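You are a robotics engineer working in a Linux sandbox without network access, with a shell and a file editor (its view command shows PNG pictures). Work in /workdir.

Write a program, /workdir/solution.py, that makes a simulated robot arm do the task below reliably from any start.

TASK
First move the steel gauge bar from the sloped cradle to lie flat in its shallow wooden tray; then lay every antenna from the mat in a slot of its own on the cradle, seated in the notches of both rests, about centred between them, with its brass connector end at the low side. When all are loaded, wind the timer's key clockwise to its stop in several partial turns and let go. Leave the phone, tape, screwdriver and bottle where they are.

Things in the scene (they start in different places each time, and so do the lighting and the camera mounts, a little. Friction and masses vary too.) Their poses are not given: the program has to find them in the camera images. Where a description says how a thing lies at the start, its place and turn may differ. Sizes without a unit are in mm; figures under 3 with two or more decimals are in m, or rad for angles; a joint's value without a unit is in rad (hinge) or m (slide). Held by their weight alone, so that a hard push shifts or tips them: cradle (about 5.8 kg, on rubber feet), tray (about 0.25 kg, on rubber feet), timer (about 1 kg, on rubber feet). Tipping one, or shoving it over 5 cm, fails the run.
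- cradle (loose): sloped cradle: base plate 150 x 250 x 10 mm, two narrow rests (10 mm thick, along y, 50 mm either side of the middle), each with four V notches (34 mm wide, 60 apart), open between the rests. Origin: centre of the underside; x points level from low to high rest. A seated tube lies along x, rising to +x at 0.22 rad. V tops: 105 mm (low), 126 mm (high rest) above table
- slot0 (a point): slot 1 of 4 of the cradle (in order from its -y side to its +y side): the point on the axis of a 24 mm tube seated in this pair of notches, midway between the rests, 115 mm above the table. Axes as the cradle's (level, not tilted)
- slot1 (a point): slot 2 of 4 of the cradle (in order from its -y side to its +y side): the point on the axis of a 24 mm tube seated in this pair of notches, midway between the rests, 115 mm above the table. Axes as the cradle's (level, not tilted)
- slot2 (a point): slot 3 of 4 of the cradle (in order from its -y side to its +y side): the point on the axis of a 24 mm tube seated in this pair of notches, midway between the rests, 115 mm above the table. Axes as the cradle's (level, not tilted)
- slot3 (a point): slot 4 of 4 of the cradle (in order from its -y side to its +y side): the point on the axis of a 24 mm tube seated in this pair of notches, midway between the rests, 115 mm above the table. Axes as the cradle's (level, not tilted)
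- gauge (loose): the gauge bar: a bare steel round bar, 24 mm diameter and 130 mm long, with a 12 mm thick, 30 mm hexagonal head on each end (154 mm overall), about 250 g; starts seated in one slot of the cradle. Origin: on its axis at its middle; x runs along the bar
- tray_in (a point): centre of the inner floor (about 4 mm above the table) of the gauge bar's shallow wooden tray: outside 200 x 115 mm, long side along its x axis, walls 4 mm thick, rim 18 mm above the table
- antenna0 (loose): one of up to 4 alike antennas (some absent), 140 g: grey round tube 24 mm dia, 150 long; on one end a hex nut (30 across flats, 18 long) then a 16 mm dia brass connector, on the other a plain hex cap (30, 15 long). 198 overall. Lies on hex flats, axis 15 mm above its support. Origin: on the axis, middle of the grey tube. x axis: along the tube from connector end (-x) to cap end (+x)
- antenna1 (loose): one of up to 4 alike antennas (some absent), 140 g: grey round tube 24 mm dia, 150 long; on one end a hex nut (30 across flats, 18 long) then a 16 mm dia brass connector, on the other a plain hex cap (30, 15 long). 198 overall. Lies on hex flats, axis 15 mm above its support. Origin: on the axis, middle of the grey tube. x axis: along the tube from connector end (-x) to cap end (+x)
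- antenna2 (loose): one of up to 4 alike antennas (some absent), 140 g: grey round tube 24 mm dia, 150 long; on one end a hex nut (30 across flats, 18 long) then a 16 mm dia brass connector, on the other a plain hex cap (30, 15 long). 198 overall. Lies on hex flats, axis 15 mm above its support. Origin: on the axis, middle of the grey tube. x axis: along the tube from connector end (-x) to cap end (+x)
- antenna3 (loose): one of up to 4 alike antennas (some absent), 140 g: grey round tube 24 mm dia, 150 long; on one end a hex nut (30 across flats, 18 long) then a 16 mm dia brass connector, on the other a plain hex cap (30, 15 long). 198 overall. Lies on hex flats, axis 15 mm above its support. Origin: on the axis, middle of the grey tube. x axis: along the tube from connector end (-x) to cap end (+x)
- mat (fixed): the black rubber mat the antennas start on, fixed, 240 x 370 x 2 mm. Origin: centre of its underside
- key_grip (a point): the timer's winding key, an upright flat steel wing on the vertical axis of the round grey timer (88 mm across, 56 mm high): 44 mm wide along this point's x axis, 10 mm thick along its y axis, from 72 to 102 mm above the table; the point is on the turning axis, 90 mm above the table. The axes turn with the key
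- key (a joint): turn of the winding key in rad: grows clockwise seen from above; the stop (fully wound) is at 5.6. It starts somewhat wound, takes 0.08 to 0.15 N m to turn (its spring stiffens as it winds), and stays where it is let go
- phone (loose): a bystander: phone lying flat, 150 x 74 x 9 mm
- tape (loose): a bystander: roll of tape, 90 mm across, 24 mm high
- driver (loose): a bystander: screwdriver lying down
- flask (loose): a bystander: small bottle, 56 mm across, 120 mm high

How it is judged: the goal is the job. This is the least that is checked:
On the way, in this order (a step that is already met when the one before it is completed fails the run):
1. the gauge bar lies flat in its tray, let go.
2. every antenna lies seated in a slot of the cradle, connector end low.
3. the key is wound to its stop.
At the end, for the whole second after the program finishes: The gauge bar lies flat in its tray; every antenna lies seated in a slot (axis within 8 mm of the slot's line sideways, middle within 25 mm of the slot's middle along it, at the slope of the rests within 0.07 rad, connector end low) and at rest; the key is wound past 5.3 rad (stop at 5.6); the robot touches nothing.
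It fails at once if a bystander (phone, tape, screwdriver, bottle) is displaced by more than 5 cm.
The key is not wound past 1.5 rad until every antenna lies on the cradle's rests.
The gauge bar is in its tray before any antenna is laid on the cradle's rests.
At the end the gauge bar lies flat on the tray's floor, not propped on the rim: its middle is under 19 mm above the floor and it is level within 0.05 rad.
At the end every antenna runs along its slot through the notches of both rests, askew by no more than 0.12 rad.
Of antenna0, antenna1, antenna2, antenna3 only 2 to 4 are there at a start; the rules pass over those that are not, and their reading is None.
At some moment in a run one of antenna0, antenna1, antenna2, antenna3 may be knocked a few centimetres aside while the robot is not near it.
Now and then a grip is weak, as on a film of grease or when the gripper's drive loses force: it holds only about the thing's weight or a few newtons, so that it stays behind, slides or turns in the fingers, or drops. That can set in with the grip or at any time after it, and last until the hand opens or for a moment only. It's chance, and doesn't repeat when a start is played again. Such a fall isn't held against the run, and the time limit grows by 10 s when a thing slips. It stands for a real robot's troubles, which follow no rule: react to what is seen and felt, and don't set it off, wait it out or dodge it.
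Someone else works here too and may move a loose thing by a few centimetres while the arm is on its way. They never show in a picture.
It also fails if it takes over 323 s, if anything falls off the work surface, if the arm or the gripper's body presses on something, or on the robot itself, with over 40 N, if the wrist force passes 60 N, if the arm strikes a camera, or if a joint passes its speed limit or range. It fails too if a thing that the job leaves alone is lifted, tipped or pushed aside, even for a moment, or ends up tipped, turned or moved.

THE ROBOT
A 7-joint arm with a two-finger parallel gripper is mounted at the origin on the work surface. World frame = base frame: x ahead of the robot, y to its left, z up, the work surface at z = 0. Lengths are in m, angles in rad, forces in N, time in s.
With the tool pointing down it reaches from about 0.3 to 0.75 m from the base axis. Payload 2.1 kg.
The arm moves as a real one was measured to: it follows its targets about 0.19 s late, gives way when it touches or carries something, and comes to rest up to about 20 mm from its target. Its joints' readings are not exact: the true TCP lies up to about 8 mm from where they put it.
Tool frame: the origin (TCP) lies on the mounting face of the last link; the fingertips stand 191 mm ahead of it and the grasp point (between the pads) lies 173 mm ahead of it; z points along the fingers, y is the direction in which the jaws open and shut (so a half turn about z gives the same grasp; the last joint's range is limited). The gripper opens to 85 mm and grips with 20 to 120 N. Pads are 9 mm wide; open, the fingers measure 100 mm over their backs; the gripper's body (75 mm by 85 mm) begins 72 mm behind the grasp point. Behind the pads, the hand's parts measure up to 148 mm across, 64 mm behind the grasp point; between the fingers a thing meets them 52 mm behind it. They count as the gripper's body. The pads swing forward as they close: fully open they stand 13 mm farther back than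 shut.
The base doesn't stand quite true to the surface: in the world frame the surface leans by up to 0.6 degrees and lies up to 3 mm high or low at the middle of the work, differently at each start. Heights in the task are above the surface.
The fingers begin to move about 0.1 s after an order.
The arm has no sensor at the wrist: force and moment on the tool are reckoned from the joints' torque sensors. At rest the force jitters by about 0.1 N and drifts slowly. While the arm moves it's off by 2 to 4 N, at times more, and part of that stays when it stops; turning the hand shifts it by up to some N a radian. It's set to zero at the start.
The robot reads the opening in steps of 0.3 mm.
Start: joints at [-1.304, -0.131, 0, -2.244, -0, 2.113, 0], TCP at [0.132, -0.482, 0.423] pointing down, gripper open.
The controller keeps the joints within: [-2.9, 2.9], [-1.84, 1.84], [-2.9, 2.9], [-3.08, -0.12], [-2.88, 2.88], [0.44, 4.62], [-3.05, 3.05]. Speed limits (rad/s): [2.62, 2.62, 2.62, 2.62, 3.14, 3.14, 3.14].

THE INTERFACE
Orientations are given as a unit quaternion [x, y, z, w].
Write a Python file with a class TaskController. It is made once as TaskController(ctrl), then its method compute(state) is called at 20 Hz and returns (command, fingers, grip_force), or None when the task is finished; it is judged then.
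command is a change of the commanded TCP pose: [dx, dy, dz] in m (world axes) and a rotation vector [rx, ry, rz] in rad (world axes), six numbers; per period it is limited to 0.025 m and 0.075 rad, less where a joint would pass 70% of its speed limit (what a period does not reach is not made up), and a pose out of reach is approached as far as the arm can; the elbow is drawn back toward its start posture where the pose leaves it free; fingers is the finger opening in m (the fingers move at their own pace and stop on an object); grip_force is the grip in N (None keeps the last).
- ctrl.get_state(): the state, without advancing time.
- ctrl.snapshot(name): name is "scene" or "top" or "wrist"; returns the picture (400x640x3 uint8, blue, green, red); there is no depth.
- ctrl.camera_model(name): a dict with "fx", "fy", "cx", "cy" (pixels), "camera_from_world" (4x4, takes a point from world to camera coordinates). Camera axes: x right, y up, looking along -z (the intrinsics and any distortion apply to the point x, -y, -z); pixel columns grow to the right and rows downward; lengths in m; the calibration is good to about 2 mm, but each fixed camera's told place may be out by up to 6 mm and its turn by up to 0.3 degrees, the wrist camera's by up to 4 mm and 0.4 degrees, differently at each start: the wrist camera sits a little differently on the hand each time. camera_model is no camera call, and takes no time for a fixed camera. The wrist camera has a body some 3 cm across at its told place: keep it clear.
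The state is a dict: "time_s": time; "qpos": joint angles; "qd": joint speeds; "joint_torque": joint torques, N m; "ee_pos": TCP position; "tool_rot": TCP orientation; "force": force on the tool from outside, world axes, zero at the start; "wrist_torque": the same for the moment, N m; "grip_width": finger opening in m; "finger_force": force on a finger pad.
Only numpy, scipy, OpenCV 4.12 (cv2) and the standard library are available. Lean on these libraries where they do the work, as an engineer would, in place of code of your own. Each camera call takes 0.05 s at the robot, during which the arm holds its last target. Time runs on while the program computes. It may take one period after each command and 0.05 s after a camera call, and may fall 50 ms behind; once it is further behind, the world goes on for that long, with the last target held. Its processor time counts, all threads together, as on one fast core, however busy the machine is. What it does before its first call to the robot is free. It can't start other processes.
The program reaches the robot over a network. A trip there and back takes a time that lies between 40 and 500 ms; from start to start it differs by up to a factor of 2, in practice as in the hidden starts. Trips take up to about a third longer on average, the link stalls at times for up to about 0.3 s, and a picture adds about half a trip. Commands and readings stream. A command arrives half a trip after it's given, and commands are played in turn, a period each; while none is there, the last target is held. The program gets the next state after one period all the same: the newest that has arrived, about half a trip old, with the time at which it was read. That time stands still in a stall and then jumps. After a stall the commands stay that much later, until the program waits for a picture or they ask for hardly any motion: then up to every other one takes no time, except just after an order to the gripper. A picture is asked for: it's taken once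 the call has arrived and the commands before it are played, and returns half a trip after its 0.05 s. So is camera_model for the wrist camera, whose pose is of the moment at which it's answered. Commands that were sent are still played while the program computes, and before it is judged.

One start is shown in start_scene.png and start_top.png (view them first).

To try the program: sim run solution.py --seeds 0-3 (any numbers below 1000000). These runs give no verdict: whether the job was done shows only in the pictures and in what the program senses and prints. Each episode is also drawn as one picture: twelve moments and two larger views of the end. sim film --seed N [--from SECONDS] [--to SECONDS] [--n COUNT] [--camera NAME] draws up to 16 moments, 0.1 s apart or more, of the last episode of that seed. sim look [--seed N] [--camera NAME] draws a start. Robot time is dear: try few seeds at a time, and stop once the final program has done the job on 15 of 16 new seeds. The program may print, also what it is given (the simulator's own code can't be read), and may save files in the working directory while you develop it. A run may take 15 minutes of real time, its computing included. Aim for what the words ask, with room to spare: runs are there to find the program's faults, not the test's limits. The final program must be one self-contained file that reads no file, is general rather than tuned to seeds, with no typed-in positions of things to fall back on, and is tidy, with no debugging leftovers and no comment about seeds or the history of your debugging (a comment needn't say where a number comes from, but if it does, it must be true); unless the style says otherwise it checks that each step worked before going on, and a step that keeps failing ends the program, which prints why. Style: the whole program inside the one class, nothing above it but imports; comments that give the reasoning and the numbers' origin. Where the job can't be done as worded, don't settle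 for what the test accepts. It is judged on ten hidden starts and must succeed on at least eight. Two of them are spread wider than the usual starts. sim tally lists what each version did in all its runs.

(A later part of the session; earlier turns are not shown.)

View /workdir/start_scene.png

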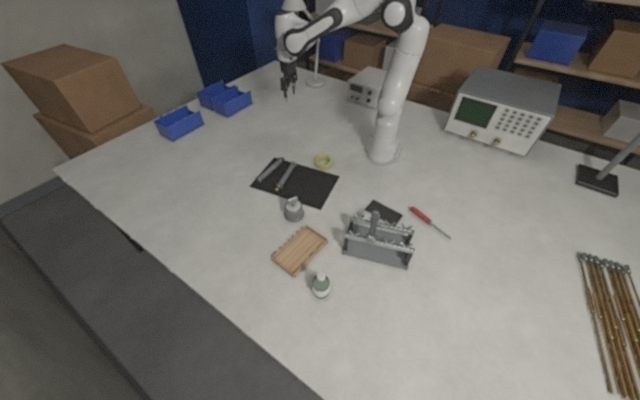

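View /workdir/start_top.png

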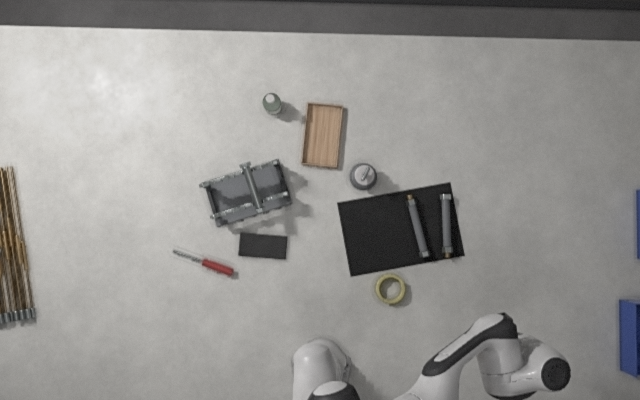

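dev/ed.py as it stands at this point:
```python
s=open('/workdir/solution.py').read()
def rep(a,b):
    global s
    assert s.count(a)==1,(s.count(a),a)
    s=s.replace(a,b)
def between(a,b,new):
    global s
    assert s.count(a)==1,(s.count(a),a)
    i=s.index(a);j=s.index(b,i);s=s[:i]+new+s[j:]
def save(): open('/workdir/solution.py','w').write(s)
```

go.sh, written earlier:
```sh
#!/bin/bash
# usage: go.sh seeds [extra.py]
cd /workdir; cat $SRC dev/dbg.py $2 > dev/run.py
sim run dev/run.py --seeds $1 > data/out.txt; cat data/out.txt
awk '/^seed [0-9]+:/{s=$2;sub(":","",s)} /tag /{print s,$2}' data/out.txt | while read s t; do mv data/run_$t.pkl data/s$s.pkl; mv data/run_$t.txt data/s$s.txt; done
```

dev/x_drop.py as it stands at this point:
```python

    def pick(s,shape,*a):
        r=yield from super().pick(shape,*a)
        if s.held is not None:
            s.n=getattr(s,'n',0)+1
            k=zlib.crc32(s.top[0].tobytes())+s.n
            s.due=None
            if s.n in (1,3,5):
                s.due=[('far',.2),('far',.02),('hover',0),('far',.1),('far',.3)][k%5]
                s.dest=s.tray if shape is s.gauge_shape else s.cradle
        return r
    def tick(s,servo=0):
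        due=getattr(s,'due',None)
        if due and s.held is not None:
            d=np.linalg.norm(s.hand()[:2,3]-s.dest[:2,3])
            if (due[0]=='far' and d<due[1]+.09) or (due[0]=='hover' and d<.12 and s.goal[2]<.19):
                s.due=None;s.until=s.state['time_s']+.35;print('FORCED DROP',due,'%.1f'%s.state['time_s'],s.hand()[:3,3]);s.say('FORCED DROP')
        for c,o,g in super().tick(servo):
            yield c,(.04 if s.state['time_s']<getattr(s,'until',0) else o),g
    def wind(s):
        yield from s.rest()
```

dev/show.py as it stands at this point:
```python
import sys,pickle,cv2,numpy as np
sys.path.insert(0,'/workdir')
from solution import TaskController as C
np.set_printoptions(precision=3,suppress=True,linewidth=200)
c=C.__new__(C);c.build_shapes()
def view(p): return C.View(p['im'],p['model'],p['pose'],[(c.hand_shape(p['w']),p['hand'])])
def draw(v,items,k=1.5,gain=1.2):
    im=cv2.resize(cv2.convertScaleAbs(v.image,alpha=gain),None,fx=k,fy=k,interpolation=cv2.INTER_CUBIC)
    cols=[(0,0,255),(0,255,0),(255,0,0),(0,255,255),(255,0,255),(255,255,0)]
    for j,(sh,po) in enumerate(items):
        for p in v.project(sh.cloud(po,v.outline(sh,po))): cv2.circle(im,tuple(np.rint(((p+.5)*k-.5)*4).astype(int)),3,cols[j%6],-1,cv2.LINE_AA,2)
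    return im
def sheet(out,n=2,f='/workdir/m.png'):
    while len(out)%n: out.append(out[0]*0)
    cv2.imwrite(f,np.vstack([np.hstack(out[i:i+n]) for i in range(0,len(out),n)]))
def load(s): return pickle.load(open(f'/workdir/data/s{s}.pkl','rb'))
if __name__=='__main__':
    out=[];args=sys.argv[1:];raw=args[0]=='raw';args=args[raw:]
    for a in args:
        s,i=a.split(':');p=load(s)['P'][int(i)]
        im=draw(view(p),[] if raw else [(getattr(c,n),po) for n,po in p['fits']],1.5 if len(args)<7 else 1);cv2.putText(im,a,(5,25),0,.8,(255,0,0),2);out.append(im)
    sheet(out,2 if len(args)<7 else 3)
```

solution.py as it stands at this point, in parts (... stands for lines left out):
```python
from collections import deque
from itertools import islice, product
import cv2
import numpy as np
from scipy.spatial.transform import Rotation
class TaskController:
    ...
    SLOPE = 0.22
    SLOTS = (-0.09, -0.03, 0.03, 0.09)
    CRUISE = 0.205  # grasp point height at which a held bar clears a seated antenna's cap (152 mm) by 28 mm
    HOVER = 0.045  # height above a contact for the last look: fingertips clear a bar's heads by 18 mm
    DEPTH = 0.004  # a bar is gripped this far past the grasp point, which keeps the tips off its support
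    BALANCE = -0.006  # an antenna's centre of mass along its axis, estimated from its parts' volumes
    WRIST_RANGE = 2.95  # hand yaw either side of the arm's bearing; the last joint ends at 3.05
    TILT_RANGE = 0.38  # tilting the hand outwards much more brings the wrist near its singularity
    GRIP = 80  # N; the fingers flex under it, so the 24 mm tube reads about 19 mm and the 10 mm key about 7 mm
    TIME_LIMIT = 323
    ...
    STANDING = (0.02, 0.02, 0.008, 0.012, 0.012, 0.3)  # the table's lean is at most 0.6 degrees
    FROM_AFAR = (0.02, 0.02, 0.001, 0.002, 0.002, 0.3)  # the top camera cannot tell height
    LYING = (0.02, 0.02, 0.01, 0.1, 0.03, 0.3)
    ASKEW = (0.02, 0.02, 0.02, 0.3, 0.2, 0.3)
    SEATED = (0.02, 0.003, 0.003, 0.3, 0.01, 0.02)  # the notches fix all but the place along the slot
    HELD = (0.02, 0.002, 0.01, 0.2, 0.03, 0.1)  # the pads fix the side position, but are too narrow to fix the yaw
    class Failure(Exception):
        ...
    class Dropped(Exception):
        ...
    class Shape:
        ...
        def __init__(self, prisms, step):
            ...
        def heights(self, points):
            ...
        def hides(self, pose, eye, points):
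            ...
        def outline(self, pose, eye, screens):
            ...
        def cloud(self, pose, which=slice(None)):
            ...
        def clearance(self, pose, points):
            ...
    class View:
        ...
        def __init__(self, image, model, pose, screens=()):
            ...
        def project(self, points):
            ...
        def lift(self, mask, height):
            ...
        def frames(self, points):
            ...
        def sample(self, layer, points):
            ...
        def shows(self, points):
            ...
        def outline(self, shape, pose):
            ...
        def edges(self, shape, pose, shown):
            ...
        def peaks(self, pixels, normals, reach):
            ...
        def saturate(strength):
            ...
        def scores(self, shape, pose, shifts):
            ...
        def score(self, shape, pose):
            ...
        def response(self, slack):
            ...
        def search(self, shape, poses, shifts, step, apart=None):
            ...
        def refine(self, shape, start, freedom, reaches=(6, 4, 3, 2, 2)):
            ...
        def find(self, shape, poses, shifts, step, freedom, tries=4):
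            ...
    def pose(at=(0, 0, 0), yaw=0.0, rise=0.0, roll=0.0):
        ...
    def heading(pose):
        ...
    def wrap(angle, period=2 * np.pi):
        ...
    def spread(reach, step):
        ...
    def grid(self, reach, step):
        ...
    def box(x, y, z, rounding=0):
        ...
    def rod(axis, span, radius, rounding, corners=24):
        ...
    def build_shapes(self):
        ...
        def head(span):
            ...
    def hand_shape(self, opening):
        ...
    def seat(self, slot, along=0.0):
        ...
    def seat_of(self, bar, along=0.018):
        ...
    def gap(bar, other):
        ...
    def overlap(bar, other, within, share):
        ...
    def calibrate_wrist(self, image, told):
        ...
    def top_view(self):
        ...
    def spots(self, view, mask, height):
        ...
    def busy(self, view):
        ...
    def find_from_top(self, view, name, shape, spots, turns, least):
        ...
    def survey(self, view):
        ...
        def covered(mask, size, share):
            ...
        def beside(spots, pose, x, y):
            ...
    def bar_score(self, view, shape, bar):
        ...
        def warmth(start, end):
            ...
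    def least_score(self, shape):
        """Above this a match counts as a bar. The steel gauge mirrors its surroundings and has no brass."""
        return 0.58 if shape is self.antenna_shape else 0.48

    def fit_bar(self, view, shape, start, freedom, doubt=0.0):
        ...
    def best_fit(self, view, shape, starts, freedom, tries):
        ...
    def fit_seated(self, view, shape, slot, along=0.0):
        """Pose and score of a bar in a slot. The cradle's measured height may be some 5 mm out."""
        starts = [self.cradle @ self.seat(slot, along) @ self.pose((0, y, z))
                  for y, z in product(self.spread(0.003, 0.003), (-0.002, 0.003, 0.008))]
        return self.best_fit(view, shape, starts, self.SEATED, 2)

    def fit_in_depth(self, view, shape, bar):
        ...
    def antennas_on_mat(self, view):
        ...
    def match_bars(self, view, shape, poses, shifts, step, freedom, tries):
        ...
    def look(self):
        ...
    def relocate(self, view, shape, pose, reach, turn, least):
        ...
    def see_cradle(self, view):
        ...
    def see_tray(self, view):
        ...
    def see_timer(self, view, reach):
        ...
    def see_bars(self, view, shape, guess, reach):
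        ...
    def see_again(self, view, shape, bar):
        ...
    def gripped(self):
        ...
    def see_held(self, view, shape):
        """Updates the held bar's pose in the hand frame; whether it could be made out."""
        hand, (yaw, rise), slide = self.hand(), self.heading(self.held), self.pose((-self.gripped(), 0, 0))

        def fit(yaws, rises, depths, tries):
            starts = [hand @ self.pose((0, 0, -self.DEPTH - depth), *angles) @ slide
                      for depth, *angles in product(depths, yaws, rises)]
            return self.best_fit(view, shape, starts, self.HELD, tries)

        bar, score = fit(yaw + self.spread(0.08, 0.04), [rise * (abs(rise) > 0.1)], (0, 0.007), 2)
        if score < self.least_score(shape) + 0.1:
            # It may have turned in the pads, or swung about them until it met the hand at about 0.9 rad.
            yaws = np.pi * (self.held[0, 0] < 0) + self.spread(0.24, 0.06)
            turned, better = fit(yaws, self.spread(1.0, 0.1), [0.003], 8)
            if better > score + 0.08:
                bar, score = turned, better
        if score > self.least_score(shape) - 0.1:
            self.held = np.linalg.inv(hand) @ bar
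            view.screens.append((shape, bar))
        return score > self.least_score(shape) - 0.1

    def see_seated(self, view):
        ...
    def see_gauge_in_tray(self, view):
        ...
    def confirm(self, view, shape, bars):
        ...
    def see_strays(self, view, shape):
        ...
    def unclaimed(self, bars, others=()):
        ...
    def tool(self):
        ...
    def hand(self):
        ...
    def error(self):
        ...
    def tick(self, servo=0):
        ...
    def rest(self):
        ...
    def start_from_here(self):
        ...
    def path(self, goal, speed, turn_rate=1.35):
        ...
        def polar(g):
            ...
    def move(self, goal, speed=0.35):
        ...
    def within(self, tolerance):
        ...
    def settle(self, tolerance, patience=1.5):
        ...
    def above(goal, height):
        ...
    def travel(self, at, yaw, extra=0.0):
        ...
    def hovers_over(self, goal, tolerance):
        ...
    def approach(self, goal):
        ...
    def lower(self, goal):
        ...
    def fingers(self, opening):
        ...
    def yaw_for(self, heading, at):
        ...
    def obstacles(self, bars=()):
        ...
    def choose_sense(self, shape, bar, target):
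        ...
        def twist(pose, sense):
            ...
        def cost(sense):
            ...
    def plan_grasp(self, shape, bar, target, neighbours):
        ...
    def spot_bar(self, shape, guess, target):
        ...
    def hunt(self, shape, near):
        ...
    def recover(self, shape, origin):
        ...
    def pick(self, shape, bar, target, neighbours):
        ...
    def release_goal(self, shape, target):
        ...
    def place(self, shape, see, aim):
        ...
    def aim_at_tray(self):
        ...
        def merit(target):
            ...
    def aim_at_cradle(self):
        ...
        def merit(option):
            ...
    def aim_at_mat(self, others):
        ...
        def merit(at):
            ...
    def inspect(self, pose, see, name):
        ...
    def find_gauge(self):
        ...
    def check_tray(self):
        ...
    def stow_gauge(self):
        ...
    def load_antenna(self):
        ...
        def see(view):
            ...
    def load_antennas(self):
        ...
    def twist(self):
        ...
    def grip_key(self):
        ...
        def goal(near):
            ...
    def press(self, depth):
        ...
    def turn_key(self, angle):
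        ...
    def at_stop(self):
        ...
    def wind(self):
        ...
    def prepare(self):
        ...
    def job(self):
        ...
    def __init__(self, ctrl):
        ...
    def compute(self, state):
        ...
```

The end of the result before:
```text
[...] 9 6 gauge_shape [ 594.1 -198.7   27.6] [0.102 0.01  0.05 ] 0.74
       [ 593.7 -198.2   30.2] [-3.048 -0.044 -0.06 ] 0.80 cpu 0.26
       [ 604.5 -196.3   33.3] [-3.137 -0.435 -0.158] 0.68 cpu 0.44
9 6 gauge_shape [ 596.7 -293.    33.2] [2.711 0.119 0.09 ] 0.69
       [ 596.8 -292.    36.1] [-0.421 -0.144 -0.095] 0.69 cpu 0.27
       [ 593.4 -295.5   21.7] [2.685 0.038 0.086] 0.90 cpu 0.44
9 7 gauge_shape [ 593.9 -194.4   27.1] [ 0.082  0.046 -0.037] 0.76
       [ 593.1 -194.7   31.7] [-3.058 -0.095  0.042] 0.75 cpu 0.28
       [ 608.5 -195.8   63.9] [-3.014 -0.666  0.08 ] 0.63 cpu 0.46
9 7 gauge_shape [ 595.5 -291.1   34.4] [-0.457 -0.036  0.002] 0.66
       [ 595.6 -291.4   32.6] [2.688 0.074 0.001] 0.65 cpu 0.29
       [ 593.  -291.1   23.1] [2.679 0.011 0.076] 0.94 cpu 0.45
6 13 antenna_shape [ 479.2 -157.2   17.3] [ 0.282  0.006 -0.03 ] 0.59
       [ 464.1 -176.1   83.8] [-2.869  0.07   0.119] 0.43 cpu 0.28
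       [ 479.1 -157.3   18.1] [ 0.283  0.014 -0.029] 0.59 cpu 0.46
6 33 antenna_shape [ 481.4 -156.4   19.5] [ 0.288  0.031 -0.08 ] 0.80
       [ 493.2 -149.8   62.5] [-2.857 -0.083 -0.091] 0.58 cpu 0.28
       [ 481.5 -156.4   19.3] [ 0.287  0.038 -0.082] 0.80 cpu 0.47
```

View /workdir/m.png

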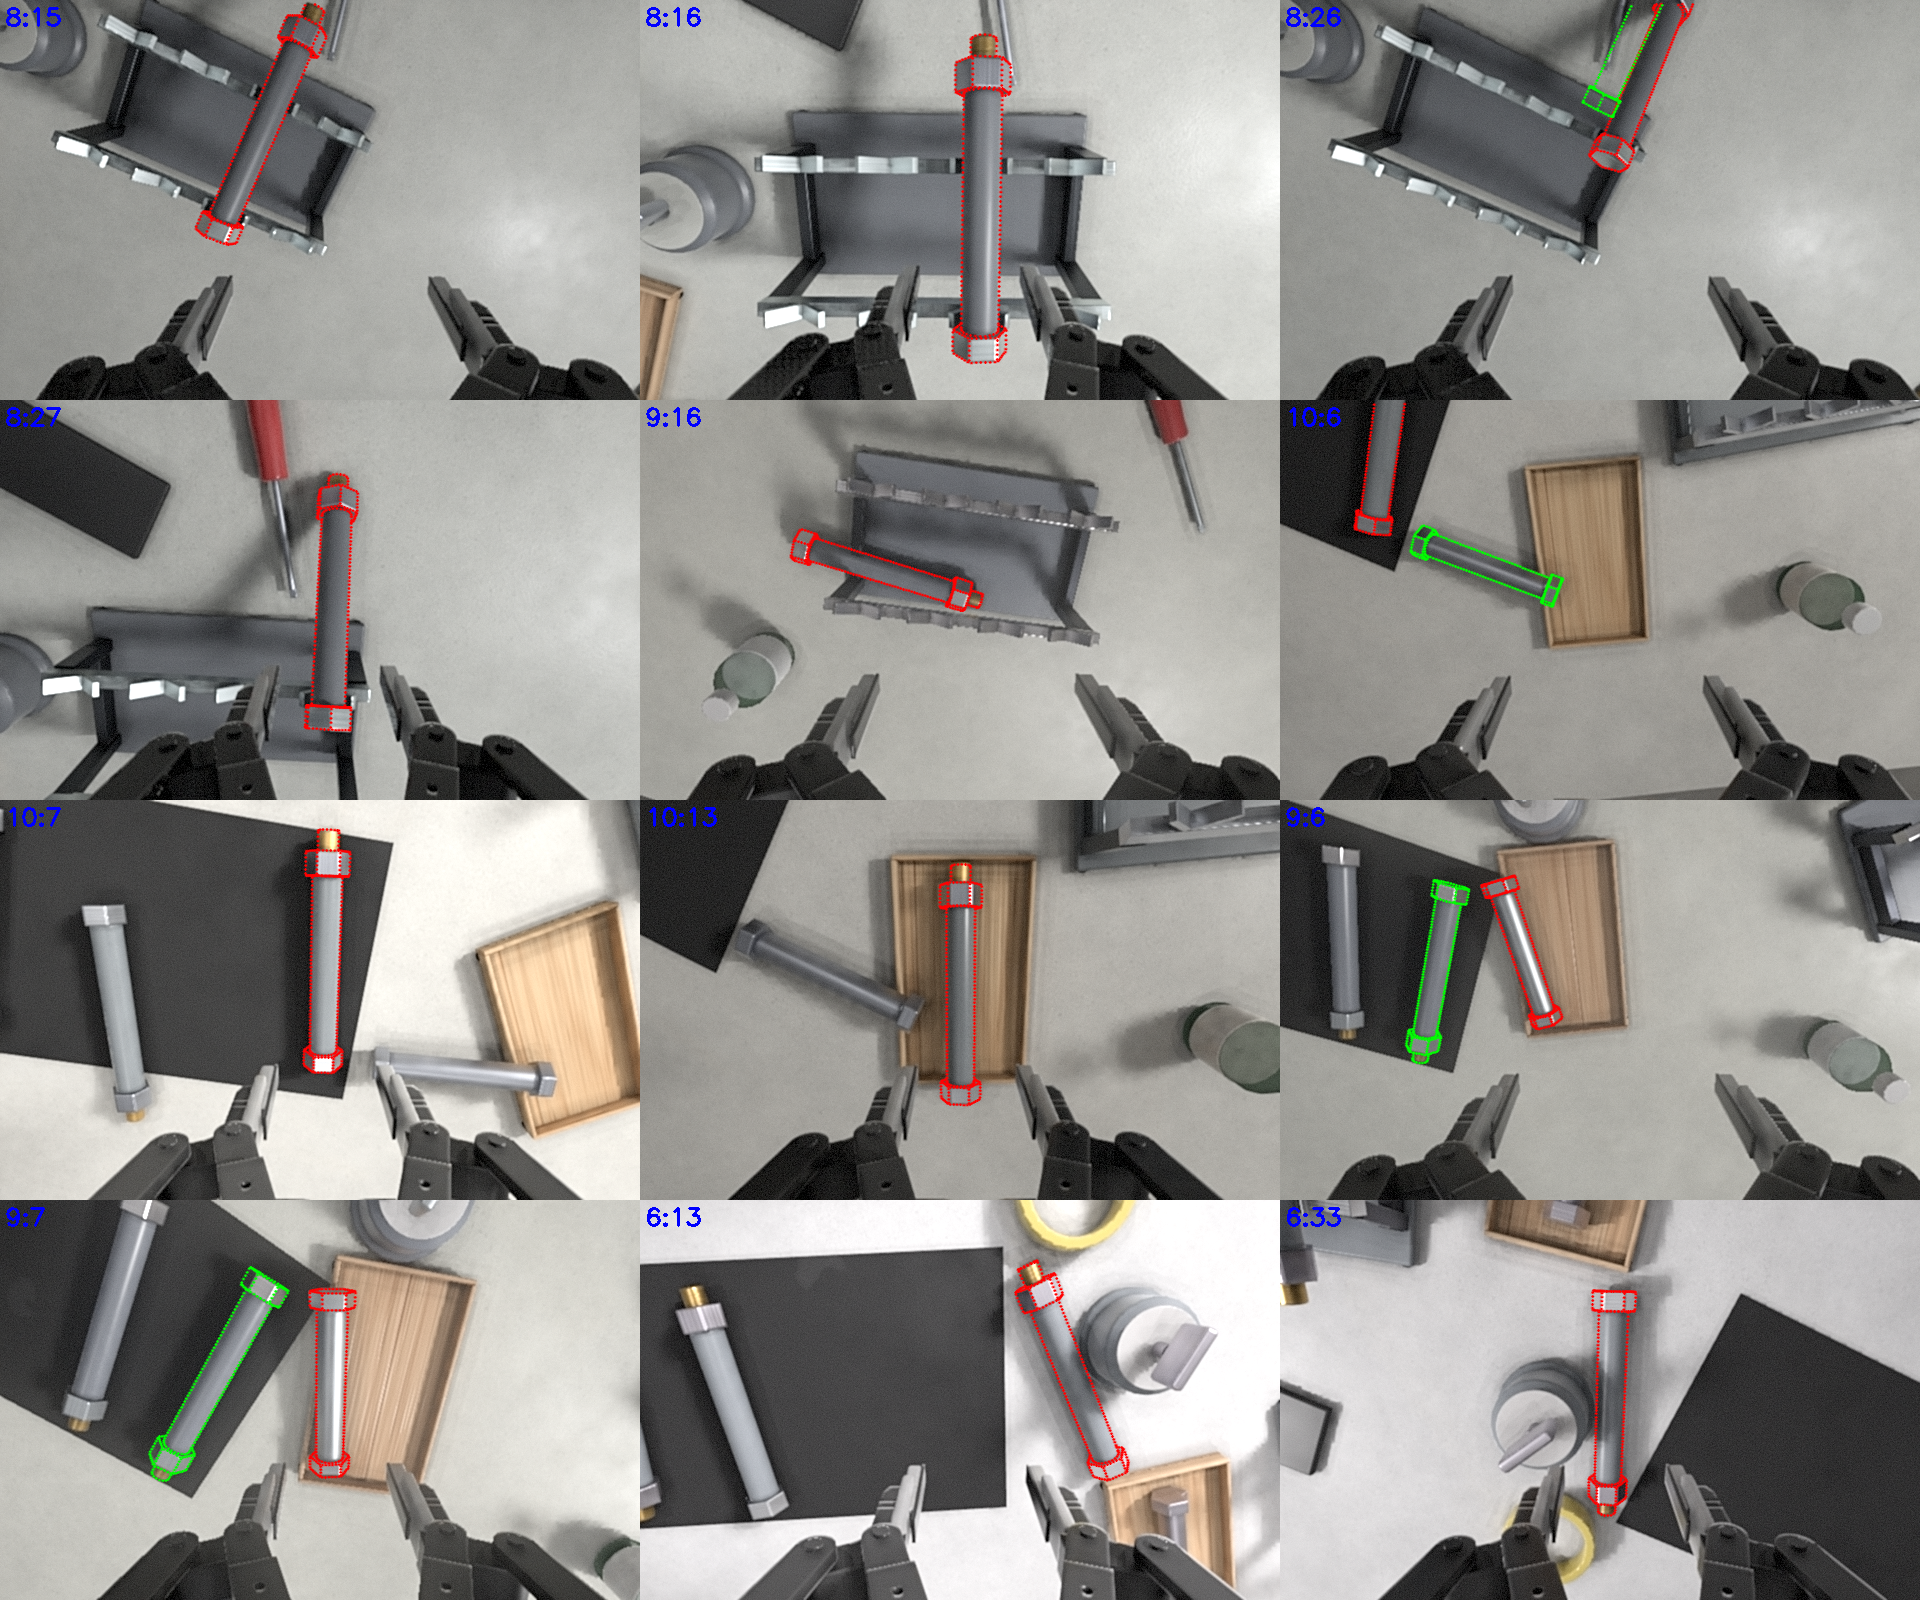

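```bash
cd /workdir; export OPENBLAS_NUM_THREADS=1; PYTHONPATH=dev python3 - <<'E'
from ed import *
rep('''        starts = [self.cradle @ self.seat(slot, along) @ self.pose((0, y, z))
                  for y, z in product(self.spread(0.003, 0.003), (-0.002, 0.003, 0.008))]
        return self.best_fit(view, shape, starts, self.SEATED, 2)''','''        starts = [self.cradle @ self.seat(slot, along) @ self.pose((0, y, z), roll=roll)
                  for y, z, roll in product(self.spread(0.003, 0.003), (-0.002, 0.003, 0.008), (0, np.pi / 6))]
        return self.best_fit(view, shape, starts, self.SEATED, 3)''')
rep('''slide = self.hand(), self.heading(self.held), self.pose((-self.gripped(), 0, 0))
''','''slide = self.hand(), self.heading(self.held), self.pose((-self.gripped(), 0, 0))
        roll = np.arctan2(self.held[2, 1], self.held[2, 2])
''')
rep("self.pose((0, 0, -self.DEPTH - depth), *angles) @ slide","self.pose((0, 0, -self.DEPTH - depth), *angles, roll) @ slide")
rep("return 0.58 if shape is self.antenna_shape else 0.48","return 0.54 if shape is self.antenna_shape else 0.48")
save()
E
sed -i 's/if s.n in (1,3,5):/if s.n in (1,3,6):/; s/\[(.far.,.2),(.far.,.02),(.hover.,0),(.far.,.1),(.far.,.3)\]/[("far",.2),("far",.02),("hover",0),("far",.3),("hover",0)]/' dev/x_drop.py
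dev/go.sh 10-13 dev/x_drop.py
```

```text
seed 10: ran (123.17 s, 23.48 s of it while the program computed)
  peaks (forces smoothed over 0.04 s; joint_speed as a share of its limit): {'wrist_N': 10.1, 'joint_speed': 0.47}; upsets: ['antenna1 knocked at 15.7 s']
  printed:
    FORCED DROP ('far', 0.02) 14.0 [ 0.636 -0.011  0.203]
    a bar slipped from the fingers at 15 s
    FORCED DROP ('far', 0.3) 49.3 [ 0.614 -0.271  0.197]
    a bar slipped from the fingers at 50 s
    the grip lost its force at 61 s: putting the bar back
    done at 122 s: gauge in its tray, 3 antennas seated, key wound
    tag 028732b2 cpu 26.3
seed 11: ran (150.25 s, 24.78 s of it while the program computed)
  peaks (forces smoothed over 0.04 s; joint_speed as a share of its limit): {'wrist_N': 12.28, 'joint_speed': 0.51}; upsets: ['antenna2 knocked at 22.5 s']
  printed:
    FORCED DROP ('hover', 0) 16.8 [0.677 0.032 0.197]
    a bar slipped from the fingers at 18 s
    the grip lost its force at 46 s: putting the bar back
    a bar slipped from the fingers at 46 s
    FORCED DROP ('far', 0.02) 84.3 [0.519 0.199 0.199]
    a bar slipped from the fingers at 85 s
    done at 149 s: gauge in its tray, 4 antennas seated, key wound
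    tag d02fe57c cpu 27.9
seed 12: ran (127.23 s, 26.42 s of it while the program computed)
  peaks (forces smoothed over 0.04 s; joint_speed as a share of its limit): {'wrist_N': 6.11, 'joint_speed': 0.52}; upsets: ['antenna1 knocked at 14.7 s']
  printed:
    FORCED DROP ('hover', 0) 16.8 [0.721 0.006 0.197]
    a bar slipped from the fingers at 18 s
    FORCED DROP ('far', 0.02) 72.2 [0.609 0.125 0.202]
    a bar slipped from the fingers at 73 s
    done at 126 s: gauge in its tray, 3 antennas seated, key wound
    tag 428d674e cpu 29.0
seed 13: ran (109.82 s, 13.74 s of it while the program computed)
  peaks (forces smoothed over 0.04 s; joint_speed as a share of its limit): {'wrist_N': 5.24, 'joint_speed': 0.43}; upsets: ['tray was moved 32 mm at 3.4 s', 'antenna1 knocked at 55.6 s']
  printed:
    the grip lost its force at 12 s: putting the bar back
    FORCED DROP ('far', 0.3) 23.5 [0.619 0.158 0.199]
    a bar slipped from the fingers at 25 s
    FORCED DROP ('far', 0.2) 54.7 [ 0.667 -0.092  0.2  ]
    a bar slipped from the fingers at 56 s
    done at 108 s: gauge in its tray, 2 antennas seated, key wound
    tag c32d5863 cpu 16.5
seed 10 drawn, picture: /workdir/pics/film_34_10.png
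seed 11 drawn, picture: /workdir/pics/film_34_11.png
seed 12 drawn, picture: /workdir/pics/film_34_12.png
seed 13 drawn, picture: /workdir/pics/film_34_13.png
4 run
```

```bash
cd /workdir; export OPENBLAS_NUM_THREADS=1; cat > dev/ends.py <<'E'
import sys,cv2,numpy as np
ims=[]
for f in sys.argv[1:]:
    im=cv2.imread(f)[675:];im=cv2.resize(im,None,fx=.8,fy=.8,interpolation=cv2.INTER_AREA);cv2.putText(im,f.split('_')[-1][:-4],(5,50),0,1,(0,0,255),2);ims.append(im)
while len(ims)%2: ims.append(ims[0]*0)
cv2.imwrite('/workdir/m.png',np.vstack([np.hstack(ims[i:i+2]) for i in range(0,len(ims),2)]))
E
python3 dev/ends.py pics/film_34_1[0-3].png;  for s in 10 11 12 13; do echo == $s; grep -v "  fit\|settle\|seat [0-9]\|cradle_shape" data/s$s.txt | cut -c1-100 | grep -A14 "FORCED"; done
```

View /workdir/m.png

```text
== 10
  14.0 FORCED DROP
  15.9 LOOK 4 goal [ 0.704 -0.094  0.29  -0.133  0.   ] err [  4.5  -2.   -1.  -15.1 -17.   20.1]
  15.9    seat None None
  15.9    seat None None
  19.0 LOOK 5 goal [ 0.707 -0.091  0.205 -0.046  0.   ] err [  1.8   1.6  -5.8  -0.6  11.1 -16.6]
  19.0    tray_shape [ 707.4 -111.1    7.7] [ 0.015  0.019 -0.009] score 0.99  cpu 0.11
  19.0    intray True [ -5.7 -35.7  19. ] [-0.012  0.     0.   ]
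  21.1 LOOK 6 goal [ 0.569 -0.271  0.205 -0.419  0.   ] err [ 3.6 -3.2 -3.3 -4.4 17.7 20.5]
  21.1    seat None None
  21.1    seat None None
  21.1    plan shift -6 open 46 room 57 nb 0
  23.1 LOOK 7 goal [ 0.559 -0.284  0.074 -0.407  0.   ] err [-1.4  0.4 -6.1 -7.2 16.8 -9. ]
  23.1    plan shift -6 open 46 room 55 nb 0
  25.2 lower True err [-0.6  0.5 -0.6  1.   1.9 -1. ] dF [ 1.287  0.126 -0.287]
  25.7 fingers (0,) 19.0 0.5s F 81
--
  49.3 FORCED DROP
  51.8 LOOK 15 goal [ 0.622 -0.079  0.29  -0.127  0.   ] err [  4.1  -2.2  -4.5 -15.8 -16.1 -11.4]
  51.8    seat None None
  55.5 LOOK 16 goal [ 0.66  -0.201  0.205 -2.138  0.   ] err [ -8.4  -2.4  -1.6 -13.1  23.6  21.8]
  55.5    seat None None
  55.5    seat None None
  55.5    plan shift -6 open 46 room 4 nb 0
  57.8 LOOK 17 goal [ 0.659 -0.193  0.076 -2.119  0.   ] err [ -3.3  -2.3  -6.7 -13.8  25.4  19.1]
  57.8    plan shift 6 open 46 room 9 nb 0
  59.8 lower True err [-2.9  0.6 -1.3 -0.9  3.1 -0.8] dF [ 0.129 -1.857  0.169]
  60.4 fingers (0,) 20.2 0.5s F 78
  62.8 lower True err [ 0.1  0.3  1.1  1.2 -5.3 -0.7] dF [ 1.718 -0.911  3.991]
  63.2 fingers (0.046,) 45.5 0.4s F 0
  66.5 LOOK 18 goal [ 0.424 -0.521  0.205 -3.77   0.   ] err [ 2.5 -4.6 -5.3 -5.6 11.8 19. ]
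  66.5    seat None None
== 11
  16.8 FORCED DROP
  19.9 LOOK 5 goal [0.683 0.024 0.29  0.036 0.   ] err [  5.6   3.   -1.    3.6 -18.8 -15.3]
  19.9    seat None None
  19.9    seat None None
  19.9    seat None None
  25.7 LOOK 6 goal [0.683 0.024 0.29  1.536 0.   ] err [  3.1   3.6  -1.5  13.  -10.  -15.6]
  25.7    seat None None
  29.3 LOOK 7 goal [0.69  0.026 0.205 0.007 0.   ] err [  0.5  -2.1  -0.  -11.7  10.   21.6]
  29.3    tray_shape [690.   24.5   4.5] [ 0.007 -0.    -0.   ] score 0.98  cpu 0.15
  29.3    intray True [-14.5 -26.1  19. ] [0.046 0.    0.   ]
  32.6 LOOK 8 goal [ 0.494 -0.099  0.205  2.752  0.   ] err [  1.2   3.4  -2.7  14.2  33.  -16.3]
  32.6    seat None None
  32.6    seat None None
  32.6    plan shift -6 open 38 room 6 nb 1
  37.4 LOOK 9 goal [ 0.504 -0.111  0.073 -0.333  0.   ] err [-1.1  2.9 -5.8 12.2 10.3 14.7]
--
  84.3 FORCED DROP
  86.7 LOOK 20 goal [0.448 0.303 0.29  0.595 0.   ] err [  5.5   1.9  -2.7   2.3 -19.7 -13.3]
  86.7    seat None None
  90.5 LOOK 21 goal [0.442 0.297 0.205 0.025 0.   ] err [ 1.7 -0.9 -2.3 -8.5 13.7 18.1]
  94.2 LOOK 22 goal [ 0.42  -0.27   0.205 -0.314  0.   ] err [ 3.9  0.3 -2.   8.2 17.2 -8.2]
  94.2    seat None None
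  94.2    seat None None
  94.2    plan shift -6 open 46 room 38 nb 1
  96.2 LOOK 23 goal [ 0.417 -0.278  0.07  -0.31   0.   ] err [-2.1  1.  -5.5 -4.  17.6 -6.8]
  96.2    plan shift -6 open 46 room 40 nb 1
  98.4 lower True err [-1.7  0.2 -0.2 -2.   5.6  0.6] dF [ 0.724 -0.758 -1.441]
  98.9 fingers (0,) 19.0 0.6s F 80
 101.0 LOOK 24 goal [ 0.42  -0.275  0.205 -0.307  0.   ] err [  4.8   0.8  -3.3   5.4 -19.   15.4]
 101.0    held True [ 6.6 -0.3 -6.2] [-0.002 -0.012 -0.061]
 103.7 LOOK 25 goal [0.443 0.237 0.205 0.027 0.   ] err [  4.   -1.7  -5.6  -2.1 -10.7  12.3]
== 12
  16.8 FORCED DROP
  19.4 LOOK 5 goal [ 0.717 -0.008  0.29  -0.012  0.   ] err [  5.    1.2  -0.9   1.5 -19.1  15.9]
  19.4    seat None None
  19.4    seat None None
  19.4    seat None None
  19.4    seat None None
  19.4    seat None None
  19.4    seat None None
  28.3 LOOK 6 goal [0.587 0.177 0.205 1.695 0.   ] err [  3.3   3.3  -4.2   4.7  25.  -14.4]
  28.3    seat None None
  31.5 LOOK 7 goal [0.587 0.177 0.29  0.293 0.   ] err [  7.5  -1.5  -6.   -6.5 -18.8  22.1]
  31.5    seat None None
  34.8 LOOK 8 goal [ 0.72  -0.007  0.205  0.01   0.   ] err [ -0.3  -1.   -2.7 -14.2  -7.9  -1.1]
  34.8    tray_shape [719.   -7.8   8.4] [ 0.01   0.001 -0.007] score 0.95  cpu 0.14
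  34.8    intray True [ -2.3 -28.1  19. ] [0.094 0.    0.   ]
--
  72.2 FORCED DROP
  74.5 LOOK 18 goal [0.57  0.249 0.29  0.413 0.   ] err [  6.6   0.3  -1.2  -4.8 -22.9 -11.6]
  74.5    seat None None
  74.5    seat None None
  78.6 LOOK 19 goal [ 0.534  0.23   0.205 -0.218  0.   ] err [  6.8  -1.4  -3.1 -17.5   9.1  22.6]
  78.6    seat None None
  78.6    seat None None
  78.6    plan shift -6 open 46 room 12 nb 0
  81.4 LOOK 20 goal [ 0.524  0.235  0.166 -0.213  0.264] err [ 5.1  1.6 -3.9 -7.8 15.8  5.2]
  81.4    plan shift -6 open 46 room 14 nb 0
  83.4 lower True err [-1.8 -1.  -1.  -0.7  3.1  0.5] dF [1.122 0.469 0.307]
  83.9 fingers (0,) 19.6 0.5s F 78
  86.0 LOOK 21 goal [ 0.523  0.24   0.205 -0.209  0.   ] err [  3.1  -3.5  -5.9 -13.8 -23.1  -9.4]
  86.0    held True [ 6.1  0.  -5.5] [-0.004  0.022  0.174]
  87.3 LOOK 22 goal [0.536 0.242 0.205 0.089 0.   ] err [  1.6  -1.9  -4.9 -11.2 -23.9 -10.5]
== 13
  23.5 FORCED DROP
  24.5 LOOK 5 goal [0.617 0.159 0.205 0.124 0.   ] err [  2.2  -0.7  -3.2 -14.8 -24.3  -9.3]
  24.5    held False [ 0.  0. -4.] [-0.     0.    -0.195]
  25.9 LOOK 6 goal [0.618 0.159 0.205 0.124 0.   ] err [  1.7  -1.1  -2.6 -14.7 -24.6  -9.5]
  25.9    plan shift -0 open 46 room 28 nb 2
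  28.0 LOOK 7 goal [0.612 0.155 0.166 0.12  0.216] err [ 5.5  3.6 -4.2  2.9 12.2  8.6]
  28.0    plan shift 0 open 46 room 26 nb 2
  30.0 lower True err [-3.1  0.1 -1.6  0.5  2.9  1.4] dF [-0.403 -0.826 -0.318]
  30.5 fingers (0,) 19.9 0.5s F 79
  32.6 LOOK 8 goal [0.611 0.159 0.205 0.124 0.   ] err [  0.8  -1.2  -9.4 -16.9 -16.7  -9.2]
  32.6    held True [ 2.8  0.3 -5. ] [ 0.005  0.027 -0.177]
  34.5 LOOK 9 goal [ 0.597 -0.043  0.205  0.041  0.   ] err [  5.6  -2.1  -9.4 -16.9  13.5  -2.1]
  34.5    held True [ 3.8  0.1 -4.9] [-0.005 -0.02  -0.16 ]
  34.5    tray_shape [577.5 -70.2   6.6] [ 0.06   0.007 -0.   ] score 0.96  cpu 0.15
  36.4 LOOK 10 goal [ 0.574 -0.07   0.076  0.066 -0.027] err [ -3.5  -1.1 -11.1 -15.1  18.   -2.7]
--
  54.7 FORCED DROP
  57.1 LOOK 15 goal [0.662 0.117 0.29  0.175 0.   ] err [  6.2  -0.1  -6.3  -7.5 -15.8 -11.1]
  57.1    seat None None
  60.0 LOOK 16 goal [0.736 0.052 0.205 0.283 0.   ] err [ -0.8  -1.2  -3.9  -9.   -0.6 -11.2]
  60.0    seat None None
  60.0    seat None None
  60.0    plan shift 6 open 46 room 10 nb 0
  62.6 LOOK 17 goal [0.739 0.063 0.068 0.295 0.   ] err [ -0.8  -1.   -6.3  -7.3   6.9 -10.2]
  62.6    plan shift 6 open 46 room 10 nb 0
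  64.8 lower True err [-0.6 -0.  -0.7 -0.3  1.9 -0.3] dF [ 0.419  0.144 -0.378]
  65.5 fingers (0,) 19.6 0.7s F 79
  67.8 LOOK 18 goal [0.739 0.068 0.205 0.299 0.   ] err [  3.1  -1.1  -5.   -5.6 -14.4  -3.1]
  67.8    held True [-5.7  0.3 -7.9] [-0.002  0.023 -0.051]
  69.8 LOOK 19 goal [0.614 0.275 0.205 0.121 0.   ] err [ 4.5  2.7 -6.8 -6.9 13.6 17.5]
  69.8    held True [-5.7  0.3 -8.8] [-0.001  0.014 -0.032]
```

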